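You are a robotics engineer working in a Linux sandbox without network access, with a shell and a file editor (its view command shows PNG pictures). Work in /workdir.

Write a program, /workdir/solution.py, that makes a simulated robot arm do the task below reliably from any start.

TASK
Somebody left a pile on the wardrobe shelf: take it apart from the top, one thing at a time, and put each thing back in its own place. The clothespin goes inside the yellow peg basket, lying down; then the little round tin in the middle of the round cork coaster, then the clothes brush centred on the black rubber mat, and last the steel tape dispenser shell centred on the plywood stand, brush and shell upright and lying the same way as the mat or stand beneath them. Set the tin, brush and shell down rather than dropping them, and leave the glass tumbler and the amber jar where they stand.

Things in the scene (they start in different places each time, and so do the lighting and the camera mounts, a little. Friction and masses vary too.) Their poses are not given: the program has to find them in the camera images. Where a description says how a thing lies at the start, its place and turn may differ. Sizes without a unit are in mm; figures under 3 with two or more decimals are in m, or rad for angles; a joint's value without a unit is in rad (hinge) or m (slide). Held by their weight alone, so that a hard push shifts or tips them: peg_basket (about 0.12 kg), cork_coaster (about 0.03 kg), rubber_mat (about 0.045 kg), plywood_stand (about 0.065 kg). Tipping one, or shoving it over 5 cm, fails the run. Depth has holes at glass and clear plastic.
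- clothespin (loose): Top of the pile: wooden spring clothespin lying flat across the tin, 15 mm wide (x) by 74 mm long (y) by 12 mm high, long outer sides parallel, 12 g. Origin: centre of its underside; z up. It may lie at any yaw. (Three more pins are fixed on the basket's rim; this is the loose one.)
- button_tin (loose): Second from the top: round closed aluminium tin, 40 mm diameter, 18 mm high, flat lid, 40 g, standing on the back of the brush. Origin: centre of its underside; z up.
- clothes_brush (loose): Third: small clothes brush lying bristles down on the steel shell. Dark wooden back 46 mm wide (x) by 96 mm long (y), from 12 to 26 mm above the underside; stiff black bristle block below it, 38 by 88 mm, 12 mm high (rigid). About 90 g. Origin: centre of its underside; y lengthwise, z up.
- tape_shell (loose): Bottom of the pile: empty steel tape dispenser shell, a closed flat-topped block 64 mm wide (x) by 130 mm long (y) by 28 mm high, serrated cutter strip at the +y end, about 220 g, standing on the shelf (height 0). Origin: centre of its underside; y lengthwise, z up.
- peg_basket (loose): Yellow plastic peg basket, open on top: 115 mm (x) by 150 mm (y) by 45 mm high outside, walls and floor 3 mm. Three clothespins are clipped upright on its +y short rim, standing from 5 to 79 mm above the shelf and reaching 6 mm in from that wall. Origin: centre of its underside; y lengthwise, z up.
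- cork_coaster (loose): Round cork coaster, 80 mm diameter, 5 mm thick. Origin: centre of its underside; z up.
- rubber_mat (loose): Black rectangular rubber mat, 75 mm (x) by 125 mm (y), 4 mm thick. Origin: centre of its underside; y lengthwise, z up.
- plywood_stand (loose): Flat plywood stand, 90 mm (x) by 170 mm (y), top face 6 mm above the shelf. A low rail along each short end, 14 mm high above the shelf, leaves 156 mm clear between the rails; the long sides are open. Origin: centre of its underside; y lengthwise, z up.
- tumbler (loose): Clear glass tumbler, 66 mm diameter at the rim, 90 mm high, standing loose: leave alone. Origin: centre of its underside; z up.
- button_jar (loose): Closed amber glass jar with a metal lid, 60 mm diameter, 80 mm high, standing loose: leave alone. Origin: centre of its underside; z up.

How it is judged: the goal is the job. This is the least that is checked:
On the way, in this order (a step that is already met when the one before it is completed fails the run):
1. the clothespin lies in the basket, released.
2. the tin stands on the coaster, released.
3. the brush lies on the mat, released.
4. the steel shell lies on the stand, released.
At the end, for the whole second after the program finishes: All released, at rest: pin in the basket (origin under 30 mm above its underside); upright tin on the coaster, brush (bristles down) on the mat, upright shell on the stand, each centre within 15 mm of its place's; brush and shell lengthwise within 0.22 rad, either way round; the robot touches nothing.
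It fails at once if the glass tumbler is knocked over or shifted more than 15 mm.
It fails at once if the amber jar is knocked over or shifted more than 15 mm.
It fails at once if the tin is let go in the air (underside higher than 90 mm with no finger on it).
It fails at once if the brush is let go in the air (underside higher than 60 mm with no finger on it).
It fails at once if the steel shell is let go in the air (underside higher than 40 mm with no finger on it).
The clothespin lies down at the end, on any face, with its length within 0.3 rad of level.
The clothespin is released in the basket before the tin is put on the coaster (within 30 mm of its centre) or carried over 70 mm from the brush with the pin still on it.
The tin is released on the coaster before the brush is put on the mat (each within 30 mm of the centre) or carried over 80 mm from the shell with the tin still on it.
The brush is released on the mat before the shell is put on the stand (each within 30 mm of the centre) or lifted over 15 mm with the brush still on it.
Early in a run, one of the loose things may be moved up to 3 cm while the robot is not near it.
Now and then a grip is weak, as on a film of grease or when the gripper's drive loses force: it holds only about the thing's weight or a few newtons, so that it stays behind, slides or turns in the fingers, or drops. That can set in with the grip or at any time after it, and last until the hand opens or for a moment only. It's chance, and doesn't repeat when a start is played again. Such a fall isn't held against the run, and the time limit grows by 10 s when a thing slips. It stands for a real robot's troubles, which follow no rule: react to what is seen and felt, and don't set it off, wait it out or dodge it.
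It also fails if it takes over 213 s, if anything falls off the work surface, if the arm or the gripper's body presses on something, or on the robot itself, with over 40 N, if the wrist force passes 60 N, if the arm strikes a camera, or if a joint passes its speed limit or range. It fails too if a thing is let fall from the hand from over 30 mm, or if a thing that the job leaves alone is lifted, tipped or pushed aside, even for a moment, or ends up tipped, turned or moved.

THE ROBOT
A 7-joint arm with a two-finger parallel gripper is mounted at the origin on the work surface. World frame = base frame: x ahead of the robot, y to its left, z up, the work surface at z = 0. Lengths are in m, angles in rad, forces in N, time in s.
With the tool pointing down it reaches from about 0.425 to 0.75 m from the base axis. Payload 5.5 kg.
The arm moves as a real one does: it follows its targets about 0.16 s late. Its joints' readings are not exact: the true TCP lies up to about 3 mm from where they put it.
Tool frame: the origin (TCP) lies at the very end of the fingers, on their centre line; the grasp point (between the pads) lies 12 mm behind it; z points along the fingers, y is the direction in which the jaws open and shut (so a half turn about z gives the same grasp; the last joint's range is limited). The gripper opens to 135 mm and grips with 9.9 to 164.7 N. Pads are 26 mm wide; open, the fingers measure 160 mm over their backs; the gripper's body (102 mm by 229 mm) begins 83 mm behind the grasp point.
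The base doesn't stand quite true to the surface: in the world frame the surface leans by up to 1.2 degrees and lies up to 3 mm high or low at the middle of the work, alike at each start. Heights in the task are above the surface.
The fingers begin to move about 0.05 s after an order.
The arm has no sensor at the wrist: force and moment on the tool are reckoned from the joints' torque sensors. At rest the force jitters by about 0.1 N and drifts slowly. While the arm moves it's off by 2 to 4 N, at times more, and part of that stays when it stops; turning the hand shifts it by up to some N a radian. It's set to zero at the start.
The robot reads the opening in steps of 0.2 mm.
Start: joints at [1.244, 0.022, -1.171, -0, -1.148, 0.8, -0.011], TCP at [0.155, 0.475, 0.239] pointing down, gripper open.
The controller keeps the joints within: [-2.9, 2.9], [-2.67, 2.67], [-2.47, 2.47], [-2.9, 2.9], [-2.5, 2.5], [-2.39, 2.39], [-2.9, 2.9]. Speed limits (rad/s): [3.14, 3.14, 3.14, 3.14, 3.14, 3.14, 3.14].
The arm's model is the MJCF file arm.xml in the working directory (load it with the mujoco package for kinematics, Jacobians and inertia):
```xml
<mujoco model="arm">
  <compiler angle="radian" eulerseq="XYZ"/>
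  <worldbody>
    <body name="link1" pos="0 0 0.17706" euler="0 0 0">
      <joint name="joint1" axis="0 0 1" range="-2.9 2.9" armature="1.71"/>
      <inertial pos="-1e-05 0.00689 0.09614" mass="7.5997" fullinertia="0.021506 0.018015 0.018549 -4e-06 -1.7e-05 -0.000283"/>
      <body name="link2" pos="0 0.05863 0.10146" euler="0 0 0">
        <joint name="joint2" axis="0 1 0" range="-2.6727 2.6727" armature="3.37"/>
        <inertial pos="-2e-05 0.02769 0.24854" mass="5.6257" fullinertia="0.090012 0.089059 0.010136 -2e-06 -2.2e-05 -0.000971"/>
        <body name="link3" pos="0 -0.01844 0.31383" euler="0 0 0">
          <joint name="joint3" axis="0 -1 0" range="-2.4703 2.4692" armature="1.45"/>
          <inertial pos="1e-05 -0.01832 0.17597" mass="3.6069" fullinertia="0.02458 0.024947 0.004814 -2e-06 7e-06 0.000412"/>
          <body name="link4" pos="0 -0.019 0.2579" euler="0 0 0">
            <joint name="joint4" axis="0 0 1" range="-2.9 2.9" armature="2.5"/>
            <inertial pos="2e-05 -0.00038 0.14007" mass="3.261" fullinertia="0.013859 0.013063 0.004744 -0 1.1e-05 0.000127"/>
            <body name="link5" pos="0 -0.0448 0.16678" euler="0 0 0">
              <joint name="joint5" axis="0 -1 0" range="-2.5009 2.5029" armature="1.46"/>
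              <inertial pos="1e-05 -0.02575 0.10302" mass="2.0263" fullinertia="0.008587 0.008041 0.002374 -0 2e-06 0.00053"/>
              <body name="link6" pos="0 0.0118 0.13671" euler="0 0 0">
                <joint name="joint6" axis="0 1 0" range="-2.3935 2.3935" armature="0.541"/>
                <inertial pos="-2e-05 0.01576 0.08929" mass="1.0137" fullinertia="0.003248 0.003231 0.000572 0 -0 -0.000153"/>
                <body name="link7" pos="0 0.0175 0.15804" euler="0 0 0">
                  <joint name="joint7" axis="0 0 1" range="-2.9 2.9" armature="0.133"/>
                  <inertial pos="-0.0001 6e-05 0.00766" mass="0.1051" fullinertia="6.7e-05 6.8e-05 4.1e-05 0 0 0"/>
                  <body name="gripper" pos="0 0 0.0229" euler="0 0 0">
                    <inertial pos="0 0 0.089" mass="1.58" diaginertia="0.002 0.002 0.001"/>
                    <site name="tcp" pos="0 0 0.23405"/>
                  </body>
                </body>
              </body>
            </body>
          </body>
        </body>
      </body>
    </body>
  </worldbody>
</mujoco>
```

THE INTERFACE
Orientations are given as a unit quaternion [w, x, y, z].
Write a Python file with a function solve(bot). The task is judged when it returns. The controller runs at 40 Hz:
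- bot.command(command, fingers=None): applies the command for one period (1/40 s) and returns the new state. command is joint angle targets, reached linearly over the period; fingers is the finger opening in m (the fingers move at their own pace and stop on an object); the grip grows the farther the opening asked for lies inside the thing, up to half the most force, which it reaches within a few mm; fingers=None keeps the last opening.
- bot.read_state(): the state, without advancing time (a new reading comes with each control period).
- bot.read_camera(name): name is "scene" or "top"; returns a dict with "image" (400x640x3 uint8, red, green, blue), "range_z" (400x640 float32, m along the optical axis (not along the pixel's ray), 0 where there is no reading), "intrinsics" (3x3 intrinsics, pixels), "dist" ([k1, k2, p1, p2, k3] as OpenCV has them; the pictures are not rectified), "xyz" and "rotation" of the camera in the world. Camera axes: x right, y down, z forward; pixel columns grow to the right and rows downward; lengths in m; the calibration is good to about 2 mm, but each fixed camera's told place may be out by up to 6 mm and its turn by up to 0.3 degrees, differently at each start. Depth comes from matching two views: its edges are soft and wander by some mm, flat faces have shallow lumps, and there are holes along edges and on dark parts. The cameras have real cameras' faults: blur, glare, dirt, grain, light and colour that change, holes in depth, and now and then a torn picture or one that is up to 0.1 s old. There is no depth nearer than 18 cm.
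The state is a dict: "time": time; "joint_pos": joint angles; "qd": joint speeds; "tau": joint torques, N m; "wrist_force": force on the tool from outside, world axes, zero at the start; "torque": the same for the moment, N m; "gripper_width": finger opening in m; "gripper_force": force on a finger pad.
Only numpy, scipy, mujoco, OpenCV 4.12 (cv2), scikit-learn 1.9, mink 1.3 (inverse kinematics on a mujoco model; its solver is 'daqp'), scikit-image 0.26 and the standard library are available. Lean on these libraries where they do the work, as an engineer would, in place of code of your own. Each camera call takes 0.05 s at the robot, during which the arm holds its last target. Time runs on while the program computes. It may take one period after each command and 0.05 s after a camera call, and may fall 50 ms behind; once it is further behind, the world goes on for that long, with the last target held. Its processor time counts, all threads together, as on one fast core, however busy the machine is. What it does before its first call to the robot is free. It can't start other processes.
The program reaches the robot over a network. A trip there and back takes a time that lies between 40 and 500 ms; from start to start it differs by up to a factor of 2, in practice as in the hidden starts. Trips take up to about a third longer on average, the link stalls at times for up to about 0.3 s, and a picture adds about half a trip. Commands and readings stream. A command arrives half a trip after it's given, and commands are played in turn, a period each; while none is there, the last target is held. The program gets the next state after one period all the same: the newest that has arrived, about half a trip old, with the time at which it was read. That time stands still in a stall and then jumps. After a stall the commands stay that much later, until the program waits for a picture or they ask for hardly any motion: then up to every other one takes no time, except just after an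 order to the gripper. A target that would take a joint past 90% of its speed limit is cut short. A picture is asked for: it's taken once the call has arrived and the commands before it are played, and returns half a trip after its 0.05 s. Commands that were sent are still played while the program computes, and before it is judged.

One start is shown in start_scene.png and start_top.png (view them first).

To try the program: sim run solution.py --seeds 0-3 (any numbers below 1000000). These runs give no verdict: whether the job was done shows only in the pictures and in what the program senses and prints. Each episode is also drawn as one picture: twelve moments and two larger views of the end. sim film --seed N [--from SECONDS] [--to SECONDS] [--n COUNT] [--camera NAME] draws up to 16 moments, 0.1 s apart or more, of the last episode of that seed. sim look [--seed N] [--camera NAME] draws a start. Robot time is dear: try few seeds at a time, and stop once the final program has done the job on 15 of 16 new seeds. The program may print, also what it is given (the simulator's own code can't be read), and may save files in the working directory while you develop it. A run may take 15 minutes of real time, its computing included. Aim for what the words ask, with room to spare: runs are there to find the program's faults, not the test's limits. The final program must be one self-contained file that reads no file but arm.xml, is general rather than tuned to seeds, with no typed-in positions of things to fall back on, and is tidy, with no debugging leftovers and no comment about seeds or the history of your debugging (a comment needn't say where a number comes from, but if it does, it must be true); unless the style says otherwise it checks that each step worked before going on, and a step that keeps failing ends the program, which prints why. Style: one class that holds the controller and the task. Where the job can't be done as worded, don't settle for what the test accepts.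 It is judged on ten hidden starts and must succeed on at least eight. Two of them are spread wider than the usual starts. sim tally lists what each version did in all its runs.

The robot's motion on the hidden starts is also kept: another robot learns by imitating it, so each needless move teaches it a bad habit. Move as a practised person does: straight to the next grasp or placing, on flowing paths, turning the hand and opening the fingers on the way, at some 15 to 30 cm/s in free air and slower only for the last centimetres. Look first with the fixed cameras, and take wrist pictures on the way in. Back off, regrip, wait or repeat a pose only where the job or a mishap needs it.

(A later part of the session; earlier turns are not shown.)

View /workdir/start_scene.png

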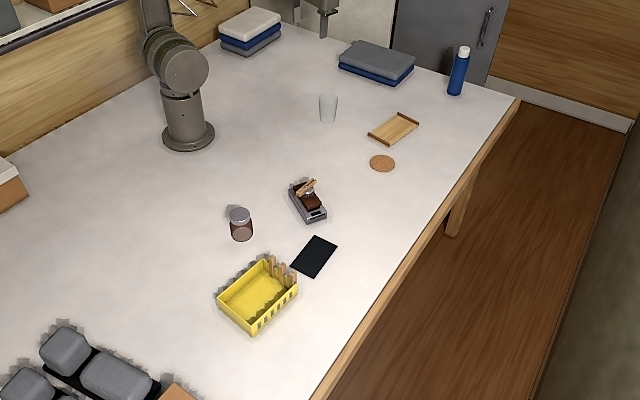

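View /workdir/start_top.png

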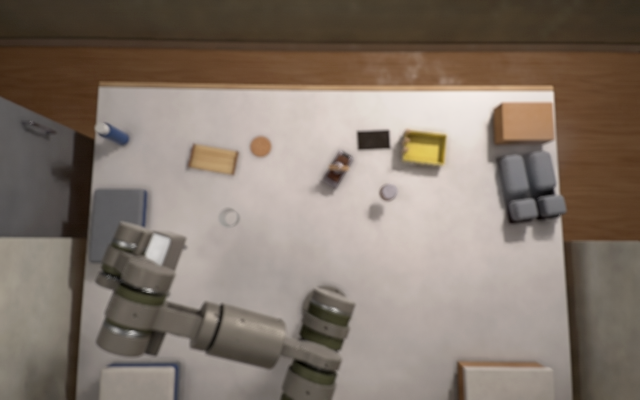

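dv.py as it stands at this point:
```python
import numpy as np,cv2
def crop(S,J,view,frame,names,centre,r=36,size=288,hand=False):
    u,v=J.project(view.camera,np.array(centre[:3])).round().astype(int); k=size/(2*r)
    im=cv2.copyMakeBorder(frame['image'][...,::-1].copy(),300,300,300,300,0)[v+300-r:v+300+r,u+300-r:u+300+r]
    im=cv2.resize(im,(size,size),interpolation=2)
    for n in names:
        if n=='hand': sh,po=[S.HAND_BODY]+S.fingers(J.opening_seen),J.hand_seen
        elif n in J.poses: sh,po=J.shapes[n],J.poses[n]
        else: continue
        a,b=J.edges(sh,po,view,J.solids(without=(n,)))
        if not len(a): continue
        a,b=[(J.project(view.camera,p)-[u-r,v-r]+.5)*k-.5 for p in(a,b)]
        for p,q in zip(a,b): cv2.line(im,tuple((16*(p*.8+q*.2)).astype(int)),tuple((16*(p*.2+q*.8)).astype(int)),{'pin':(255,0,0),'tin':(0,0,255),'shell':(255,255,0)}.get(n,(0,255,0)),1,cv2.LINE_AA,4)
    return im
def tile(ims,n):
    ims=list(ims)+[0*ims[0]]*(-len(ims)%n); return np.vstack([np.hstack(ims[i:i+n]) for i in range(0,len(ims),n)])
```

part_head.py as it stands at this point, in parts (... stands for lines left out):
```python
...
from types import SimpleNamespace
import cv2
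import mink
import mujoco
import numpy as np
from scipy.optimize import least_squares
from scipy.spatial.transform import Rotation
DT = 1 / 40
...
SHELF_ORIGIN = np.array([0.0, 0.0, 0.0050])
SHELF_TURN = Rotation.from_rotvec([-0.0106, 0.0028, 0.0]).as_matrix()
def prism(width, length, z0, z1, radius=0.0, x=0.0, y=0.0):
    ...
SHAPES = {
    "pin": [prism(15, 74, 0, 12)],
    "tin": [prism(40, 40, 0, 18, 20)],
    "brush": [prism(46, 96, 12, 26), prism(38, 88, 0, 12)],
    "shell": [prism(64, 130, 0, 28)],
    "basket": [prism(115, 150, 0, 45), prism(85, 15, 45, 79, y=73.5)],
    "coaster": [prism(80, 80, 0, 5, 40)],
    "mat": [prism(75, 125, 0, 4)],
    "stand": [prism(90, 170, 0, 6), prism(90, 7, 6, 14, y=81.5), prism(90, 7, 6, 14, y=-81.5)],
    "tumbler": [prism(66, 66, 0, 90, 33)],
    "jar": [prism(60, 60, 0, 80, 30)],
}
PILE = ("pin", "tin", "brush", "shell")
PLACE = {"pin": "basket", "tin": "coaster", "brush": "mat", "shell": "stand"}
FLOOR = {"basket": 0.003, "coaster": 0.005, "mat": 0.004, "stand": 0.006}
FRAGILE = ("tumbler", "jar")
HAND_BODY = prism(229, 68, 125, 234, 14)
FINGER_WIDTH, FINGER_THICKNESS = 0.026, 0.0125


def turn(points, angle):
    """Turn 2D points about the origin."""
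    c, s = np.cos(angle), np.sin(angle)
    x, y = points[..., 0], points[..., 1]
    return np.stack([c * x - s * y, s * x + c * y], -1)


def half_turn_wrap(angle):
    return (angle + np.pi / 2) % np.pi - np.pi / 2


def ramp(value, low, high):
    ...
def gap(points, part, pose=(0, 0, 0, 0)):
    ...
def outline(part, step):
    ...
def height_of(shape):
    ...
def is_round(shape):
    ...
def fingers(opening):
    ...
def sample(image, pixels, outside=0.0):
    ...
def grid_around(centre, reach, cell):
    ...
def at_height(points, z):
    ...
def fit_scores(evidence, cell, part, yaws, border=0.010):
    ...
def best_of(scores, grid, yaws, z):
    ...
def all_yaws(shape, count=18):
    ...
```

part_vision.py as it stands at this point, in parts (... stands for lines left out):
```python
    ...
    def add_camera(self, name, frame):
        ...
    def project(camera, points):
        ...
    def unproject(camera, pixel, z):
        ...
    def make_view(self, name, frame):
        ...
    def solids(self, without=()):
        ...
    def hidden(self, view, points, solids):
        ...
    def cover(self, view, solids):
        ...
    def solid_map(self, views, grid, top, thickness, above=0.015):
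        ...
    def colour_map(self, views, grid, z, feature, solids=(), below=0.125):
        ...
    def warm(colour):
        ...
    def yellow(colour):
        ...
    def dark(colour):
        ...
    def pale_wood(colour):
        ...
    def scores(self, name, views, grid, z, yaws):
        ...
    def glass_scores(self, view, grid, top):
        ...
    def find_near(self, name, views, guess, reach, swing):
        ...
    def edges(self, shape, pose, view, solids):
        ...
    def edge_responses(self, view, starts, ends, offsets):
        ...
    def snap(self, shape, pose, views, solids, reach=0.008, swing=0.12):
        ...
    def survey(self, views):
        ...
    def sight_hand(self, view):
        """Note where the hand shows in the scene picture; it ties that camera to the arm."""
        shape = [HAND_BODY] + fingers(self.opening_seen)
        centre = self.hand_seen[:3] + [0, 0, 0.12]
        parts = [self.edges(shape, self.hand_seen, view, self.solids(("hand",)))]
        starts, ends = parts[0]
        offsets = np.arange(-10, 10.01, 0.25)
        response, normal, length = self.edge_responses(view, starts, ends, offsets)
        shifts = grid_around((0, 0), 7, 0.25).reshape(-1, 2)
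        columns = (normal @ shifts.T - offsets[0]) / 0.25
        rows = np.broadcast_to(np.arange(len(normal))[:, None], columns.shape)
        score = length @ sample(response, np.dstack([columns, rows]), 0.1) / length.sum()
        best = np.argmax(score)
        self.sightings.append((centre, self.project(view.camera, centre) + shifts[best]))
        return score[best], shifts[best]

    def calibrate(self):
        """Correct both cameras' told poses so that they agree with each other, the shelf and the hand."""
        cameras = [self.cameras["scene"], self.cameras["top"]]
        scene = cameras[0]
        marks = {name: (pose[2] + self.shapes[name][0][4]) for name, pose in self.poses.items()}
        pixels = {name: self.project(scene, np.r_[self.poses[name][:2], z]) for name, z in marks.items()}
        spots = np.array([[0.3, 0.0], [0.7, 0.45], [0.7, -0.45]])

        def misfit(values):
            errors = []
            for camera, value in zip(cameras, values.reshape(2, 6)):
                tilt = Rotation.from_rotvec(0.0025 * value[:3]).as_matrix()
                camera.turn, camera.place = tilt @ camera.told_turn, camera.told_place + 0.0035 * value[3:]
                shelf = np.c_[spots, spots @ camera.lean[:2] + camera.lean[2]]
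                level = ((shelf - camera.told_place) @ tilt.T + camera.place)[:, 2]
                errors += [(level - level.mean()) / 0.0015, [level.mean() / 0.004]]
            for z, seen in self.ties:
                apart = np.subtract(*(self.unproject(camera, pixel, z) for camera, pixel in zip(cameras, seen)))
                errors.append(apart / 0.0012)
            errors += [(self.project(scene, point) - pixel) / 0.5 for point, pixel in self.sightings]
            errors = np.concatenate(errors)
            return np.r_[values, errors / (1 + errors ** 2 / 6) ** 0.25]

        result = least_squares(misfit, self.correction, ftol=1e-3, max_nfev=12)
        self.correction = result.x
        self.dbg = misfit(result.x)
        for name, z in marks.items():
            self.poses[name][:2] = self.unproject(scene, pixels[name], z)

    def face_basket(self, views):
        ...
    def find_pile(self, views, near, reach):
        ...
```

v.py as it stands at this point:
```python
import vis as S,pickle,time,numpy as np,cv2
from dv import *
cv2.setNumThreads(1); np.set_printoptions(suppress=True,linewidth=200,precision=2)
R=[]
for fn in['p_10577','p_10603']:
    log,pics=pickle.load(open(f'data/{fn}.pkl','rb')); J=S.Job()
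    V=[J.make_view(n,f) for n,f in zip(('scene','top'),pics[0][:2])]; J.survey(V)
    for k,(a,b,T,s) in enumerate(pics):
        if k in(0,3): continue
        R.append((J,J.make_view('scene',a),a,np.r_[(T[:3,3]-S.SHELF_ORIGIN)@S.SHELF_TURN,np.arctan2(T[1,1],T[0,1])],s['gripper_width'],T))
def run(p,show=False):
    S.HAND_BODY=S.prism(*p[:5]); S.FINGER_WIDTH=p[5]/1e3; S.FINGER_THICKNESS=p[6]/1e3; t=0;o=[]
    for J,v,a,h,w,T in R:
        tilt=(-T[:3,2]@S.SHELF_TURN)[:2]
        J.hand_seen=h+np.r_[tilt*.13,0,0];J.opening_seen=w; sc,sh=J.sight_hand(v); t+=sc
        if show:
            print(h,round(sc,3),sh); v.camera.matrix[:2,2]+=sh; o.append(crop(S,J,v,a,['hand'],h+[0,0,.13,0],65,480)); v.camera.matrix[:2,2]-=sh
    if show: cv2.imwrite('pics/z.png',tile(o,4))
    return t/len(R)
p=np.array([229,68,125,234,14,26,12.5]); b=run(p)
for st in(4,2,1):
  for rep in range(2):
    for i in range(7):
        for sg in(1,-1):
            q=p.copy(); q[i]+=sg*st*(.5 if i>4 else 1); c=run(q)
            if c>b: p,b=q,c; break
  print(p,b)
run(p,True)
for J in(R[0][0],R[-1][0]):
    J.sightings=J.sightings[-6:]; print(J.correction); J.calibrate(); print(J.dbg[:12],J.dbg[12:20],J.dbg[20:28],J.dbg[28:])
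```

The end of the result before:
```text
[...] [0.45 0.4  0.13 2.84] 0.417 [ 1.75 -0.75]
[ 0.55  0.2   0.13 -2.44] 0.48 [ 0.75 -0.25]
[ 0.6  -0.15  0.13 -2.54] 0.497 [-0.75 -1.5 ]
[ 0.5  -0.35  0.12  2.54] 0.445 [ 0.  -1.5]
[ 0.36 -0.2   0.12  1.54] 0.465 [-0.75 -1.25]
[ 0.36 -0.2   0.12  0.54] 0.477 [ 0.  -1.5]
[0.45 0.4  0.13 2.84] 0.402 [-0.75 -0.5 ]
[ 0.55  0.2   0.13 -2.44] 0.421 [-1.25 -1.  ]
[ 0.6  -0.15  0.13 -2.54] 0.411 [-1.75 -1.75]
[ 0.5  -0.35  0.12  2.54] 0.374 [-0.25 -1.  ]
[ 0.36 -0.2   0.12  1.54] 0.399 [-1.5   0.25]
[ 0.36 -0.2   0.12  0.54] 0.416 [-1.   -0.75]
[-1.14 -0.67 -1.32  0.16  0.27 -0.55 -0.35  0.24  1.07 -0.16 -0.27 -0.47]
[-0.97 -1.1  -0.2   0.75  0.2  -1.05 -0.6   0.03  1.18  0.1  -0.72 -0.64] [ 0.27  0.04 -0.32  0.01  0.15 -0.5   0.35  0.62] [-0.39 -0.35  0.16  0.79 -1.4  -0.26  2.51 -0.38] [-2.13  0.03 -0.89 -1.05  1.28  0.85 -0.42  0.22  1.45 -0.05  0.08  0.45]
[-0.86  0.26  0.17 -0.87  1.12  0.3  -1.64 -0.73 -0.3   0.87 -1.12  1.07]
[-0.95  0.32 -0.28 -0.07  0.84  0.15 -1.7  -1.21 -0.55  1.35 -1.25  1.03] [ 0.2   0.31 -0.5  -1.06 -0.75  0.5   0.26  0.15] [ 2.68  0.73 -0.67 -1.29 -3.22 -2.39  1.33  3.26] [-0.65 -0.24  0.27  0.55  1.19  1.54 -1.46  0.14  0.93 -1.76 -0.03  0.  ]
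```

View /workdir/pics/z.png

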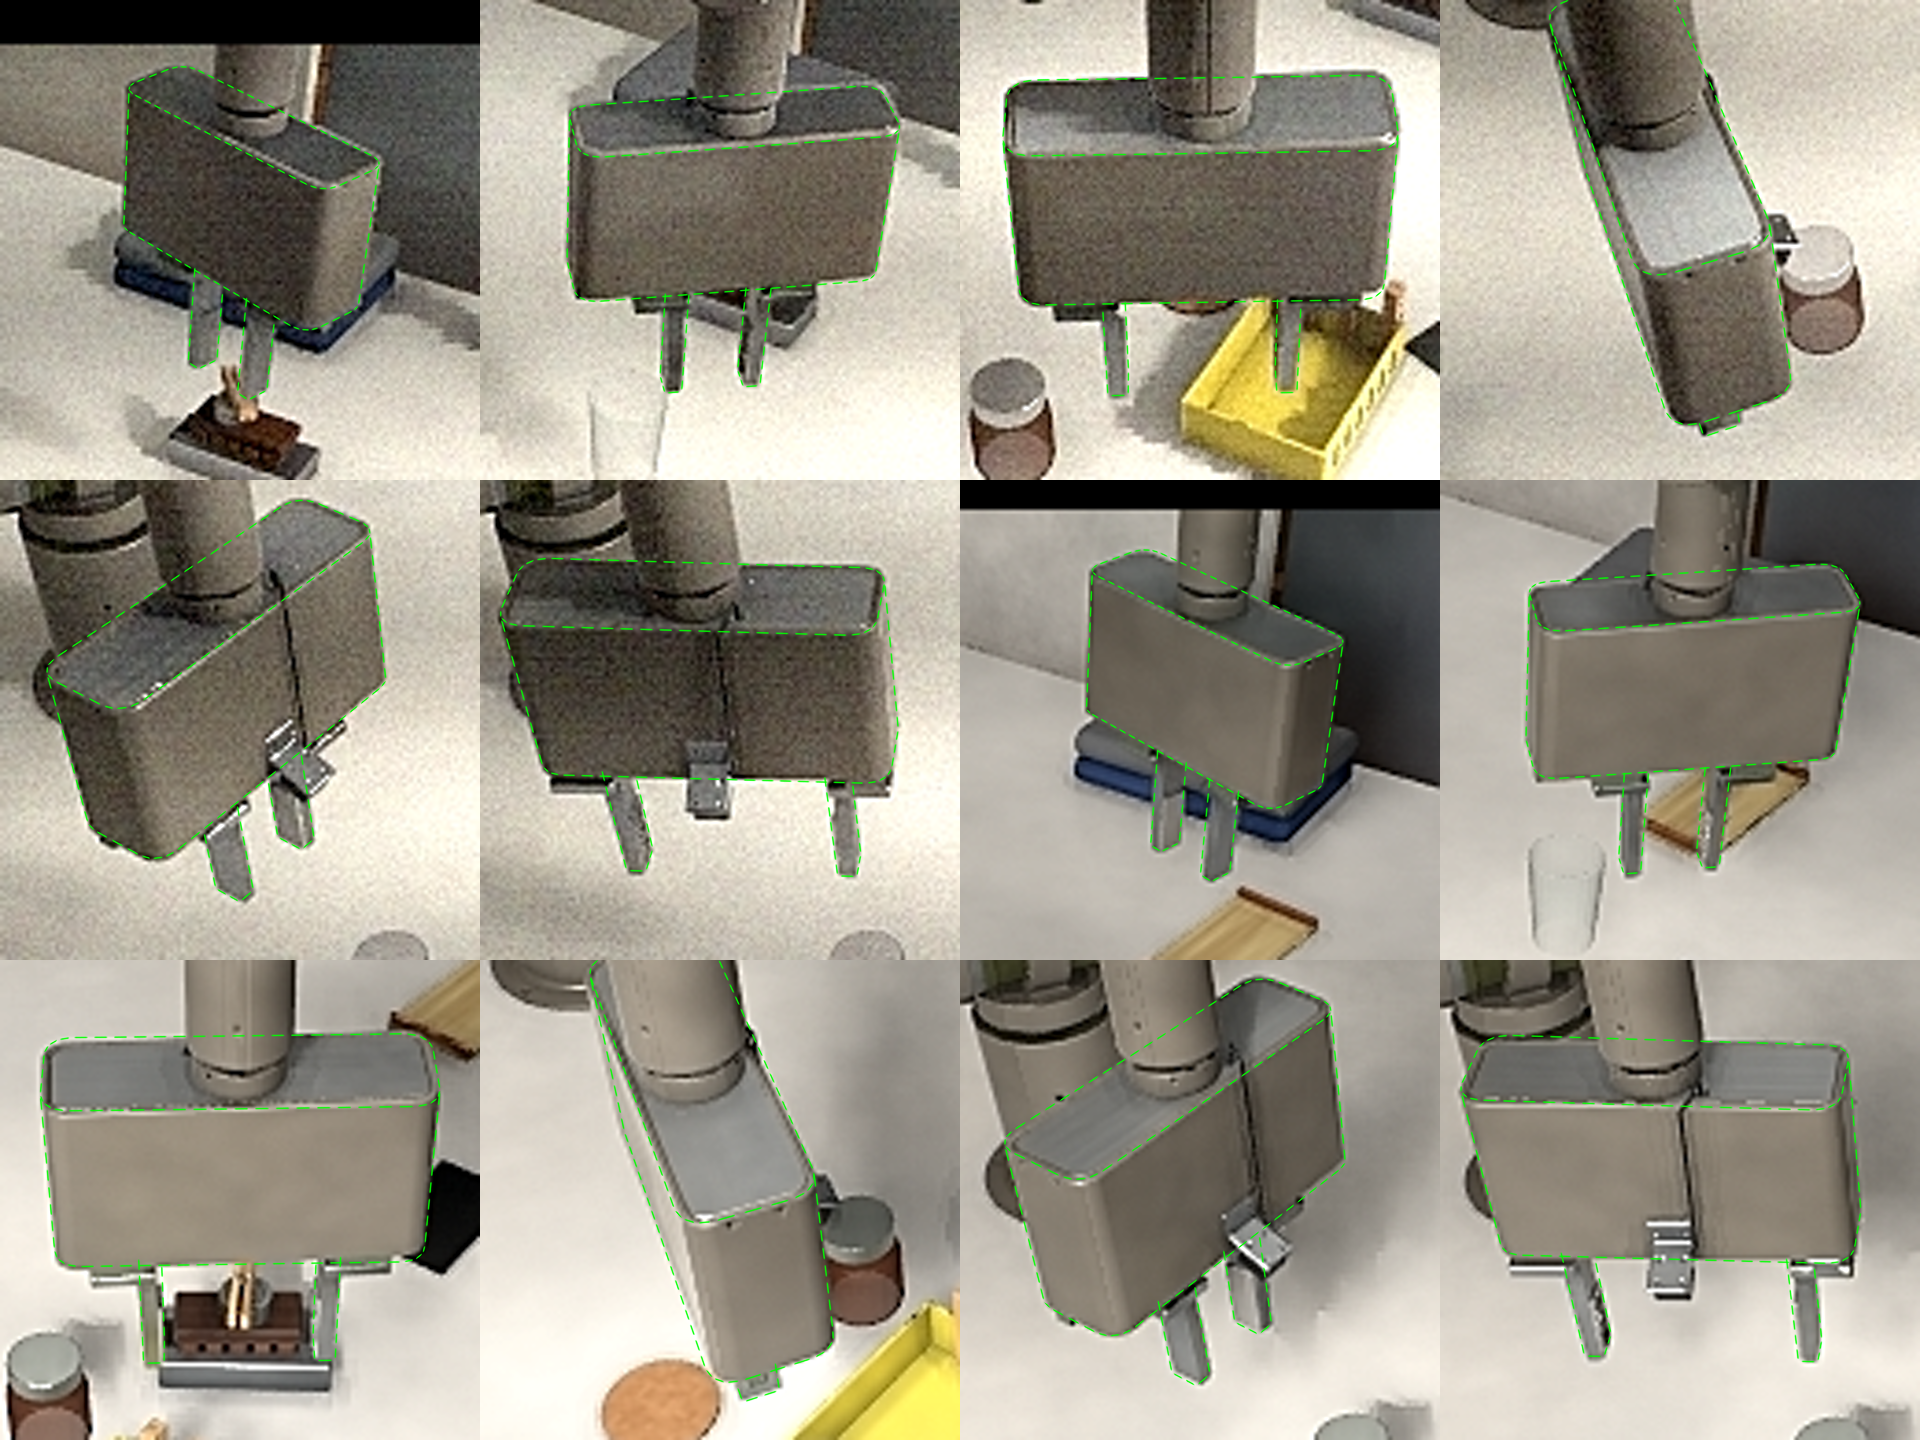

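```bash
cd /workdir; python - <<'E'
s=open('part_head.py').read()
s=s.replace('HAND_BODY = prism(229, 68, 125, 234, 14)','HAND_BODY = prism(229, 70, 111, 233, 15)')
s=s.replace('''FINGER_WIDTH, FINGER_THICKNESS = 0.026, 0.0125
''','''FINGER_WIDTH, FINGER_THICKNESS = 0.026, 0.0125

TIP_HEIGHT = {"pin": 0.0025, "tin": 0.0035, "brush": 0.007, "shell": 0.008}  # fingertips above the underside
GRIP_FORCE = 16.0  # light, so that a thing pressed on its place slides up between the pads
SPEED = 0.30
TURN_SPEED = 1.6
TRIES = 5
''')
s+='''def ease(seconds):
    """Progress from 0 to 1, one value per period, with smooth starting and stopping."""
    count = max(2, round(seconds / DT))
    t = (np.arange(count) + 0.5) * DT
    rise = ramp(np.minimum(t, t[::-1]), 0, min(0.55, count * DT / 2))
    speed = rise * rise * (3 - 2 * rise)
    return np.cumsum(speed) / speed.sum()


def delayed(progress, start, count):
    """`progress` begun after `start` periods and held at its end, over `count` periods."""
    return np.r_[np.zeros(start), progress, np.ones(count)][:count]


'''
open('part_head.py','w').write(s)
s=open('part_vision.py').read()
s=s.replace('''        parts = [self.edges(shape, self.hand_seen, view, self.solids(("hand",)))]
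        starts, ends = parts[0]
''','''        starts, ends = self.edges(shape, self.hand_seen, view, self.solids(("hand",)))
''').replace('''        self.sightings.append((centre, self.project(view.camera, centre) + shifts[best]))
        return score[best], shifts[best]
''','''        self.note("hand", score[best], shifts[best])
        if score[best] > 0.3:
            self.sightings.append((centre, self.project(view.camera, centre) + shifts[best]))
            self.calibrate()
''').replace("self.dbg = misfit(result.x)","misfit(result.x)  # leaves the cameras at the solution")
open('part_vision.py','w').write(s)
E
cat > part_init.py <<'E'
class PileJob:
    """The arm's controller, the use of its cameras, and the task."""

    def __init__(self, bot):
        cv2.setNumThreads(1)
        self.bot = bot
        model = mujoco.MjModel.from_xml_path("arm.xml")
        self.planned, self.measured = mink.Configuration(model), mink.Configuration(model)
        self.reach_task = mink.FrameTask("tcp", "site", 1.0, 1.0)
        self.posture_task = mink.PostureTask(model, [0, 0.005, 0.005, 0.3, 0.005, 0.005, 0])
        self.limits = [mink.ConfigurationLimit(model)]

        self.cameras, self.ties, self.sightings = {}, [], []
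        self.correction = np.zeros(12)
        self.shapes, self.poses = dict(SHAPES), {}
        self.piled = set(PILE)  # still where the pile stood
        self.fresh = set()      # seen since the hand last touched the pile
        self.placed = set()     # released on their places
        self.checked = set()    # seen to lie right on their places
        self.load = None

        self.state = bot.read_state()
        self.planned.update(self.state["joint_pos"])
        self.posture_task.set_target(self.state["joint_pos"])
        self.target = self.hand_seen = self.hand_pose()
        self.target[3] = self.reachable_yaw(self.target, self.target[3] % (2 * np.pi) - 2 * np.pi)
        self.opening = self.opening_seen = self.state["gripper_width"]

    def note(self, *words):
        print(f"{self.state['time']:6.2f}", *[np.round(w, 4) if isinstance(w, (float, np.ndarray, np.floating)) else w for w in words])

E
cat > part_motion.py <<'E'
    # ------------------------------------------------------------------- motion

    def hand_pose(self):
        """The hand's pose by the latest joint readings."""
        self.measured.update(self.state["joint_pos"])
        frame = self.measured.get_transform_frame_to_world("tcp", "site").as_matrix()
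        jaws = -frame[:3, 1] @ SHELF_TURN
        return np.r_[(frame[:3, 3] - SHELF_ORIGIN) @ SHELF_TURN, np.arctan2(jaws[1], jaws[0])]

    def step(self, pose):
        """Command one period with the hand at `pose`, square to the shelf."""
        c, s = np.cos(pose[3]), np.sin(pose[3])
        axes = SHELF_TURN @ np.array([[s, -c, 0], [-c, -s, 0], [0, 0, -1]])
        self.reach_task.set_target(mink.SE3.from_rotation_and_translation(
            mink.SO3.from_matrix(axes), SHELF_ORIGIN + SHELF_TURN @ pose[:3]))
        for _ in range(2):
            change = mink.solve_ik(self.planned, [self.reach_task, self.posture_task], 1.0, "daqp", 1e-3,
                                   limits=self.limits)
            self.planned.integrate_inplace(change, 1.0)
        self.target = np.array(pose)
        self.state = self.bot.command(self.planned.q.copy(), self.opening)

    def hold(self, seconds):
        for _ in range(round(seconds / DT)):
            self.step(self.target)

    @staticmethod
    def reachable_yaw(pose, near):
        """Of the yaws half turns apart, the one closest to `near` that the last joint allows."""
        yaws = near + half_turn_wrap(pose[3] - near) + np.pi * np.arange(-2, 3)
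        wrist = np.arctan2(pose[1], pose[0]) - yaws - np.pi / 2
        return yaws[np.argmin(np.abs(yaws - near) + 10 * (np.abs(wrist) > 2.65))]

    def obstacles(self):
        held = ("hand", self.load.name) if self.load else ("hand",)
        return [(name, part, pose) for name, pose in self.poses.items() if name not in held
                for part in self.shapes[name]]

    def route(self, goal):
        """The track over the shelf: straight, or bowed so that a load passes beside other things."""
        start, line = self.target[:2], goal[:2] - self.target[:2]
        u = np.linspace(0, 1, 60)[:, None]
        bows = np.linspace(-0.6, 0.6, 13) * min(1, 0.4 / max(np.linalg.norm(line), 1e-6))
        first, second = (b.reshape(-1, 1, 1) for b in np.meshgrid(bows, bows))
        tracks = start + u * line + 3 * u * (1 - u) * (first * (1 - u) + second * u) * turn(line, np.pi / 2)
        strides = np.linalg.norm(np.diff(tracks, axis=1), axis=-1)
        radius = np.linalg.norm(tracks, axis=-1)
        outside = np.maximum(0.34 - radius, radius - max(0.74, radius[0, 0], radius[0, -1]))
        cost = 1 + 200 * np.maximum(outside, 0)
        if self.load:
            size = np.hypot(*self.shapes[self.load.name][0][:2])
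            for name, pose in self.poses.items():
                if name in (self.load.name, PLACE[self.load.name]) or name in self.piled:
                    continue
                risk = 2.5 if name in FRAGILE else 1.5 if name == "basket" else 0.7 if name in PILE else 0.1
                cost += risk * ramp(gap(tracks, self.shapes[name][0], pose), size + 0.035, size + 0.005)
        best = np.argmin(np.sum(strides * cost[:, 1:], 1) + 0.01 * np.abs(first - second).ravel())
        return tracks[best], np.r_[0, np.cumsum(strides[best])]

    def lowest_safe(self, places, yaws, opening):
        """For each hand place and yaw, the least height at which fingers and load clear everything."""
        carried = [(np.vstack([outline(part, 0.026) for part in fingers(opening)]), 0.0)]
        if self.load:
            carried.append((outline(self.shapes[self.load.name][0], 0.02) + self.load.offset, self.load.hang))
        least = np.zeros(len(places))
        for rim, hang in carried:
            points = places[:, None] + turn(rim[None], yaws[:, None])
            least = np.maximum(least, 0.022 + hang)
            for name, part, pose in self.obstacles():
                aside, over = (0.02, 0.02) if name in FRAGILE else (0.012, 0.011)
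                close = gap(points, part, pose).min(1) < aside
                least[close] = np.maximum(least[close], pose[2] + part[4] + over + hang)
        return least

    def plan(self, goal, opening, gentle):
        """One flowing move: rise, travel, glide down and a slow last stretch, overlapped as far as is safe.

        Returns the poses, one per period, and the period at which the travel begins."""
        start = self.target
        track, along = self.route(goal)
        length, swing = along[-1], goal[3] - start[3]
        travel = ease(0.55 + max(length / SPEED, abs(swing) / TURN_SPEED))
        places = np.c_[np.interp(travel * length, along, track[:, 0]), np.interp(travel * length, along, track[:, 1])]
        yaws = start[3] + swing * travel
        least = np.max([self.lowest_safe(places, yaws, width) for width in (self.opening, opening)], axis=0)
        sweep = length + 0.06 * abs(swing)
        least[np.minimum(travel, 1 - travel) * sweep < 0.002] = 0
        if not least.any():
            progress = ease(0.4 + abs(goal[2] - start[2]) / (0.1 if gentle else 0.25))
            return start + progress[:, None] * (goal - start), len(progress) - 1

        approach = max(goal[2] + 0.018 * gentle, least[least > 0][-1] + 0.002, goal[2])
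        cruise = max(start[2], least.max() + 0.003, approach)
        count = len(travel) + 240

        def clear(heights, begin):
            return np.all(heights[begin:begin + len(travel)] >= least - 1e-4)

        heights = start[2] + (cruise - start[2]) * delayed(ease(0.4 + (cruise - start[2]) / 0.22), 0, count)
        begin = next(n for n in range(count) if clear(heights, n))
        end = begin + len(travel)
        first = begin + 4
        for drop, seconds, stretch in ((cruise - approach, 0.4 + (cruise - approach) / 0.22, True),
                                       (approach - goal[2], 0.45 + (approach - goal[2]) / 0.09, False)):
            if drop < 1e-4:
                continue
            for n in range(first, count, 2):
                progress = ease(max(seconds, 0.9 * (end - n) * DT) if stretch else seconds)
                lowered = heights - drop * delayed(progress, n, count)
                if clear(lowered, begin) and (stretch or n + 0.65 * len(progress) >= end - 4):
                    break
            heights, first, end = lowered, n + len(progress) // 2, max(end, n + len(progress))
        end = max(end, np.flatnonzero(np.abs(heights - goal[2]) > 1e-5).max(initial=0) + 2)
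        index = np.clip(np.arange(end) - begin, 0, len(travel) - 1)
        return np.c_[places[index], heights[:end], yaws[index]], begin

    def move(self, goal, opening=None, gentle=True):
        """Move the hand to `goal`, setting the fingers on the way. Returns "there", "lost" or "blocked"."""
        goal = np.r_[goal[:3], self.reachable_yaw(goal, self.target[3])]
        poses, begin = self.plan(goal, self.opening if opening is None else opening, gentle)
        forces = []
        for n, pose in enumerate(poses):
            if opening is not None and n >= begin:
                self.opening = opening
            self.step(pose)
            if self.load and not self.holding():
                self.brake(poses[n:])
                return "lost"
            forces.append(self.state["wrist_force"][2])
            if len(forces) > 20 and forces[-1] - np.median(forces[-40:]) > 12:
                self.back_off()
                return "blocked"
        return "there"

    def brake(self, poses):
        """Come to rest along the path, without going any lower."""
        for index in np.minimum(np.cumsum(np.linspace(1, 0, 12)), len(poses) - 1):
            pose = np.array([np.interp(index, np.arange(len(poses)), column) for column in poses.T])
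            pose[2] = max(pose[2], self.target[2])
            self.step(pose)

    def back_off(self):
        """Take the pressure off whatever the hand has come down on."""
        start = self.target
        rise = max(self.hand_pose()[2] - start[2], 0.0)
        for progress in ease(0.1 + rise / 0.25):
            self.step(start + [0, 0, rise * progress, 0])

    def holding(self):
        """Whether the load is still between the pads: empty fingers close to the opening asked for."""
        load = self.load
        if self.state["time"] > load.felt_at:
            load.felt_at = self.state["time"]
            empty = self.state["gripper_width"] < self.opening + 0.0003 and self.state["gripper_force"] < 1.0
            load.doubt = load.doubt + 1 if empty else 0
        return load.doubt < 3

E
cat > part_task.py <<'E'
    # ----------------------------------------------------------------- watching

    def take_view(self, camera):
        frame = self.bot.read_camera(camera)
        self.state = self.bot.read_state()
        self.hand_seen, self.opening_seen = self.hand_pose(), self.state["gripper_width"]
        return self.make_view(camera, frame)

    def visible(self, name, view):
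        """The share of a thing's top outline that the arm and the other things leave in sight."""
        part, pose = self.shapes[name][0], self.poses[name]
        rim = at_height(turn(outline(part, 0.015), pose[3]) + pose[:2], pose[2] + part[4])
        clear = sample(view.arm, self.project(view.camera, rim)[:, None], 1.0)[:, 0] < 0.5
        return np.mean(clear & ~self.hidden(view, rim, self.solids((name,))))

    def look(self, wanted):
        """A scene picture, and one from the top as well if the arm hides something wanted."""
        views = [self.take_view("scene")]
        if len(self.sightings) < 4:
            self.sight_hand(views[0])
        if any(self.visible(name, views[0]) < 0.55 for name in wanted):
            views.append(self.take_view("top"))
        return views

    def track(self, name, views, reach=0.04, swing=0.3):
        """Update a thing's pose if it is in sight. Returns whether it was seen."""
        shares = [self.visible(name, view) for view in views]
        if max(shares) < 0.4 or (name in FRAGILE and shares[0] < 0.8):
            self.note("hidden", name, np.array(shares))
            return False
        pose, score = self.find_near(name, views, self.poses[name], reach, swing)
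        self.note("track", name, np.array(shares), score, (pose - self.poses[name]) * 1000)
        if score < (0.6 if name in FRAGILE else 0.2):
            return False
        self.poses[name] = pose
        return True

    def check_placing(self, name, views):
        """See whether a released thing lies right on its place; if not, it is to be done again."""
        place = PLACE[name]
        if name == "pin" or max(self.visible(name, view) for view in views) < 0.55:
            return
        found = self.track(name, views, 0.025)
        error = self.poses[name] - self.poses[place]
        askew = 0.0 if name == "tin" else abs(half_turn_wrap(error[3]))
        self.note("check", name, np.hypot(*error[:2]) * 1000, askew)
        if found and np.hypot(*error[:2]) < 0.009 and askew < 0.13:
            self.checked.add(name)
        else:
            self.placed.discard(name)

    # --------------------------------------------------------------------- task

    def finger_room(self, hand, opening, without):
        """The least gap between the fingers at a pose and anything that stands higher than their tips."""
        rim = turn(np.vstack([outline(part, 0.013) for part in fingers(opening)]), hand[3]) + hand[:2]
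        return min([gap(rim, part, pose).min() for name, part, pose in self.obstacles()
                    if name not in without and pose[2] + part[4] > hand[2] - 0.001], default=1.0)

    def choose_grasp(self, name):
        """The hand's pose and opening for taking a thing: across its middle, clear of its neighbours."""
        pose, part = self.poses[name], self.shapes[name][0]
        round_one = is_round(self.shapes[name])
        yaws = self.target[3] + np.linspace(-np.pi / 2, np.pi / 2, 13) if round_one else [pose[3]]
        options = []
        for yaw in yaws:
            for slide in [0.0] if round_one else np.array([0, -0.3, 0.3, -0.6, 0.6]) * part[1]:
                hand = np.r_[pose[:2] + turn(np.array([0, slide]), yaw), pose[2] + TIP_HEIGHT[name], yaw]
                hand[3] = self.reachable_yaw(hand, self.target[3])
                for spare in (0.013, 0.009, 0.006):
                    opening = 2 * (part[0] + spare)
                    room = self.finger_room(hand, opening, (name,))
                    cost = 100 * max(0.007 - room, 0) + 20 * abs(slide) - 40 * spare + 0.1 * abs(hand[3] - self.target[3])
                    options.append((cost, hand, opening))
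                    if room > 0.007:
                        break
                if room > 0.007 and spare > 0.01:
                    break
        return min(options, key=lambda option: option[0])[1:]

    def choose_release(self, name):
        """The hand's pose that sets the load on the middle of its place."""
        place = self.poses[PLACE[name]]
        z = FLOOR[PLACE[name]] + self.load.hang
        if name == "tin":
            hands = [np.r_[place[:2], z, self.target[3] + change] for change in np.linspace(-1.5, 1.5, 13)]
            return min(hands, key=lambda hand: 100 * max(0.015 - self.finger_room(hand, 0.052, (name,)), 0)
                       + 0.1 * abs(self.reachable_yaw(hand, self.target[3]) - self.target[3]))
        centre = place[:2] + turn(np.array([0, -0.003 if name == "pin" else 0]), place[3])
        yaw = self.reachable_yaw(place, self.target[3])
        return np.r_[centre - turn(self.load.offset, yaw), z + (0.001 if name == "pin" else 0), yaw]

    def look_from_above(self, name):
        """Stop on the way in, just high enough for the scene camera to see under the hand, and look again."""
        hand, opening = self.choose_grasp(name)
        top = self.poses[name][2] + height_of(self.shapes[name])
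        rim = at_height(turn(outline(self.shapes[name][0], 0.015), self.poses[name][3]) + hand[:2], top)
        for rise in np.arange(0.045, 0.13, 0.015):
            hand[2] = top + rise
            if not self.hidden(SimpleNamespace(camera=self.cameras["scene"]), rim - [0, 0, 0.02], [(HAND_BODY, hand)]).any():
                break
        self.move(hand, opening, gentle=False)
        self.hold(0.3)
        views = self.look([name])
        if self.piled == set(PILE):
            score = self.find_pile(views, self.poses["brush"], 0.04)
            self.note("pile", score, self.poses["pin"])
            return score > 0.1
        return self.track(name, views)

    def grip(self, name):
        """Close on a thing, using the moment to look at its place. Returns whether it is held."""
        width = 2 * self.shapes[name][0][0]
        self.opening = width - 0.002
        self.hold(0.3)
        unchecked = [other for other in self.placed - self.checked if other != "pin"]
        views = self.look([PLACE[name]] + unchecked)
        self.track(PLACE[name], views)
        for other in FRAGILE:
            self.track(other, views)
        for other in unchecked:
            self.check_placing(other, views)
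        self.step(self.target)
        self.note("grip", name, self.state["gripper_width"], self.state["gripper_force"])
        if abs(self.state["gripper_width"] - width) > 0.004 or self.state["gripper_width"] < self.opening + 0.0005:
            return False
        hand = self.hand_pose()
        offset = turn(self.poses[name][:2] - hand[:2], -hand[3]) * [0, name != "tin"]
        self.load = SimpleNamespace(name=name, offset=offset, hang=hand[2] - self.poses[name][2], doubt=0, felt_at=0.0)
        return True

    def let_go(self):
        self.load = None
        self.opening = max(self.opening, self.state["gripper_width"]) + 0.012
        self.hold(0.2)

    def put_away(self, name):
        """One try at taking a thing to its place."""
        if name not in self.fresh and not self.look_from_above(name):
            return self.note("not seen", name)
        hand, opening = self.choose_grasp(name)
        self.fresh.clear()
        if self.move(hand, opening) != "there":
            return self.note("blocked", name)
        self.hold(0.1)
        if not self.grip(name) or self.next_thing() != name:
            self.let_go()
            return self.note("no grip", name)
        hand = self.choose_release(name)
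        outcome = self.move(hand)
        if outcome == "lost":
            raise RuntimeError("lost " + name)
        self.hold(0.2)
        self.poses[name] = np.r_[hand[:2] + turn(self.load.offset, hand[3]), FLOOR[PLACE[name]], hand[3]]
        self.let_go()
        self.piled.discard(name)
        self.placed.add(name)
        self.note("released", name, outcome, self.state["wrist_force"])
        following = self.next_thing()
        if following:
            views = self.look([following])
            if self.track(following, views):
                self.fresh.add(following)
            self.track(PLACE[following], views)
        else:
            self.move(self.target + [0, 0, 0.11, 0], gentle=False)
            self.hold(0.2)
            views = self.look([name])
            for other in PILE:
                self.check_placing(other, views)

    def next_thing(self):
        return next((name for name in PILE if name not in self.placed), None)

    def run(self):
        fits = self.survey([self.take_view("scene"), self.take_view("top")])
        self.note(fits)
        tries = dict.fromkeys(PILE, 0)
        while name := self.next_thing():
            tries[name] += 1
            if tries[name] > TRIES:
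                raise RuntimeError(f"the {name} is still not in its place after {TRIES} tries")
            self.put_away(name)


def solve(bot):
    try:
        PileJob(bot).run()
    except RuntimeError as reason:
        print("Stopped:", reason)
E
cat > build.sh <<'E'
cat part_head.py part_init.py part_vision.py part_motion.py part_task.py > solution.py
cat solution.py - > dev.py <<'F'


_solve = solve
def solve(bot):
    import pickle
    class Rec:
        f = None
        early = []
        def put(s, *r):
            if s.f is None: s.early.append(r); return
            for e in s.early: pickle.dump(e, s.f)
            s.early.clear(); pickle.dump(r, s.f); s.f.flush()
        def read_state(s):
            st = bot.read_state(); s.put('state', st); return st
        def command(s, q, g=None):
            st = bot.command(q, g); s.put('cmd', q, g, st); return st
        def read_camera(s, n):
            fr = bot.read_camera(n)
            if s.f is None:
                fn = 'data/r_%d.pkl' % int(fr['xyz'][0] * 1e6); s.f = open(fn, 'wb'); print(fn)
            s.put('cam', n, fr); return fr
    _solve(Rec())
F
E
cat > go.sh <<'E'
sh build.sh; sim run ${2:-dev.py} --seeds $1 | tee last.txt | awk '/^seed/{s=$2} /data\/r_/{sub(":","",s); system("mv "$1" data/run"s".pkl"); next} {print}'; cat last.txt >> all.txt
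E
cat > fake.py <<'E'
# kinematic dry run of the motion code on a stored start
import sys,pickle,time,numpy as np,solution as S
np.set_printoptions(suppress=True,linewidth=200,precision=3)
class B:
    def __init__(s,d): s.d=d; s.q=np.array([1.244,.022,-1.171,0,-1.148,.8,-.011]); s.t=0; s.g=.135; s.L=[]
    def read_state(s): return dict(time=s.t,joint_pos=s.q,gripper_width=s.g+.002,gripper_force=20,wrist_force=np.zeros(3))
    def command(s,q,g): s.L.append(q); s.q=q; s.g=g; s.t+=.025; return s.read_state()
    def read_camera(s,n): return s.d[n][0]
import cv2
from dv import tile
ims=[]
for i in range(12):
    b=B(pickle.load(open(f'data/s{i}.pkl','rb'))); J=S.PileJob(b); J.survey([J.take_view('scene'),J.take_view('top')])
    im=np.full((480,640,3),255,'u1'); px=lambda p:np.c_[320-p[:,1]*500,420-p[:,0]*500].astype('i4')
    for n,part,pose in J.obstacles(): cv2.polylines(im,[px(S.turn(S.outline(part,.01),pose[3])+pose[:2])],True,(0,0,255) if n in S.FRAGILE else (0,0,0))
    P=[];st=J.step
    def step(p): P.append(p); st(p)
    J.step=step; tp=0
    for n,col in zip(S.PILE,[(255,0,0),(0,160,0),(0,128,255),(255,0,255)]):
        t=time.time(); h,o=J.choose_grasp(n); J.plan(h,o,True); tp=max(tp,time.time()-t); J.move(h,o); J.opening=2*J.shapes[n][0][0]-.002
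        J.load=S.SimpleNamespace(name=n,offset=np.zeros(2),hang=S.TIP_HEIGHT[n],doubt=0,felt_at=0); k=len(P)
        h=J.choose_release(n); J.move(h); J.poses[n]=np.r_[h[:2],S.FLOOR[S.PLACE[n]],h[3]]; J.let_go(); J.piled.discard(n)
        cv2.polylines(im,[px(np.array(P[k:]))],False,col)
    P=np.array(P); s=np.r_[0,np.cumsum(np.linalg.norm(np.diff(P[:,:2],axis=0),axis=1))]
    cv2.polylines(im,[np.c_[s/s[-1]*630+5,475-P[:,2]*1200].astype('i4')],False,(90,90,90))
    Q=np.array(b.L); print(i,round(b.t,1),'plan s',round(tp,3),'qd',abs(np.diff(Q,axis=0)).max(0)*40,'q7',abs(Q[:,6]).max().round(2),'acc',(np.linalg.norm(np.diff(P[:,:3],2,axis=0),axis=1).max()*1600).round(2),'err',(J.hand_pose()-J.target)[:3]*1e3)
    ims.append(im)
cv2.imwrite('pics/z.png',tile(ims,3))
E
sh build.sh; OPENBLAS_NUM_THREADS=1 python fake.py
```

View /workdir/pics/z.png

```text
0 24.0 plan s 0.018 qd [0.875 0.834 0.788 0.005 0.388 0.386 1.686] q7 2.4 acc 1.12 err [-0.055  0.042  0.008]
1 20.0 plan s 0.017 qd [0.753 0.724 0.687 0.007 0.329 0.316 1.485] q7 2.24 acc 1.15 err [-0.037 -0.028  0.013]
2 21.7 plan s 0.016 qd [0.617 0.642 0.638 0.006 0.257 0.309 0.857] q7 2.45 acc 1.18 err [0.05  0.004 0.035]
3 20.6 plan s 0.017 qd [0.722 0.816 0.89  0.006 0.343 0.445 2.016] q7 2.05 acc 1.17 err [-0.092 -0.001  0.003]
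4 21.3 plan s 0.012 qd [0.611 0.674 0.785 0.006 0.285 0.4   0.615] q7 2.16 acc 1.17 err [-0.002 -0.004  0.023]
5 23.9 plan s 0.015 qd [0.857 0.848 0.961 0.007 0.342 0.452 1.285] q7 2.63 acc 1.12 err [-0.074  0.014  0.007]
6 25.0 plan s 0.013 qd [0.842 0.826 0.708 0.007 0.387 0.331 0.603] q7 2.06 acc 1.17 err [0.004 0.006 0.024]
7 19.7 plan s 0.013 qd [0.691 0.822 0.97  0.007 0.326 0.483 1.402] q7 2.35 acc 1.14 err [-0.081 -0.017  0.005]
8 26.6 plan s 0.013 qd [0.86  0.69  0.695 0.007 0.302 0.329 1.28 ] q7 2.14 acc 1.13 err [-0.075 -0.02   0.006]
9 20.3 plan s 0.013 qd [0.834 0.914 0.885 0.007 0.419 0.393 1.623] q7 2.24 acc 1.18 err [-0.028  0.012  0.016]
10 18.5 plan s 0.015 qd [0.693 0.761 0.916 0.006 0.313 0.45  0.606] q7 2.37 acc 1.18 err [-0.072 -0.003  0.007]
11 19.9 plan s 0.013 qd [0.68  0.539 0.654 0.006 0.266 0.366 0.892] q7 2.12 acc 1.14 err [ 0.047 -0.01   0.034]
```

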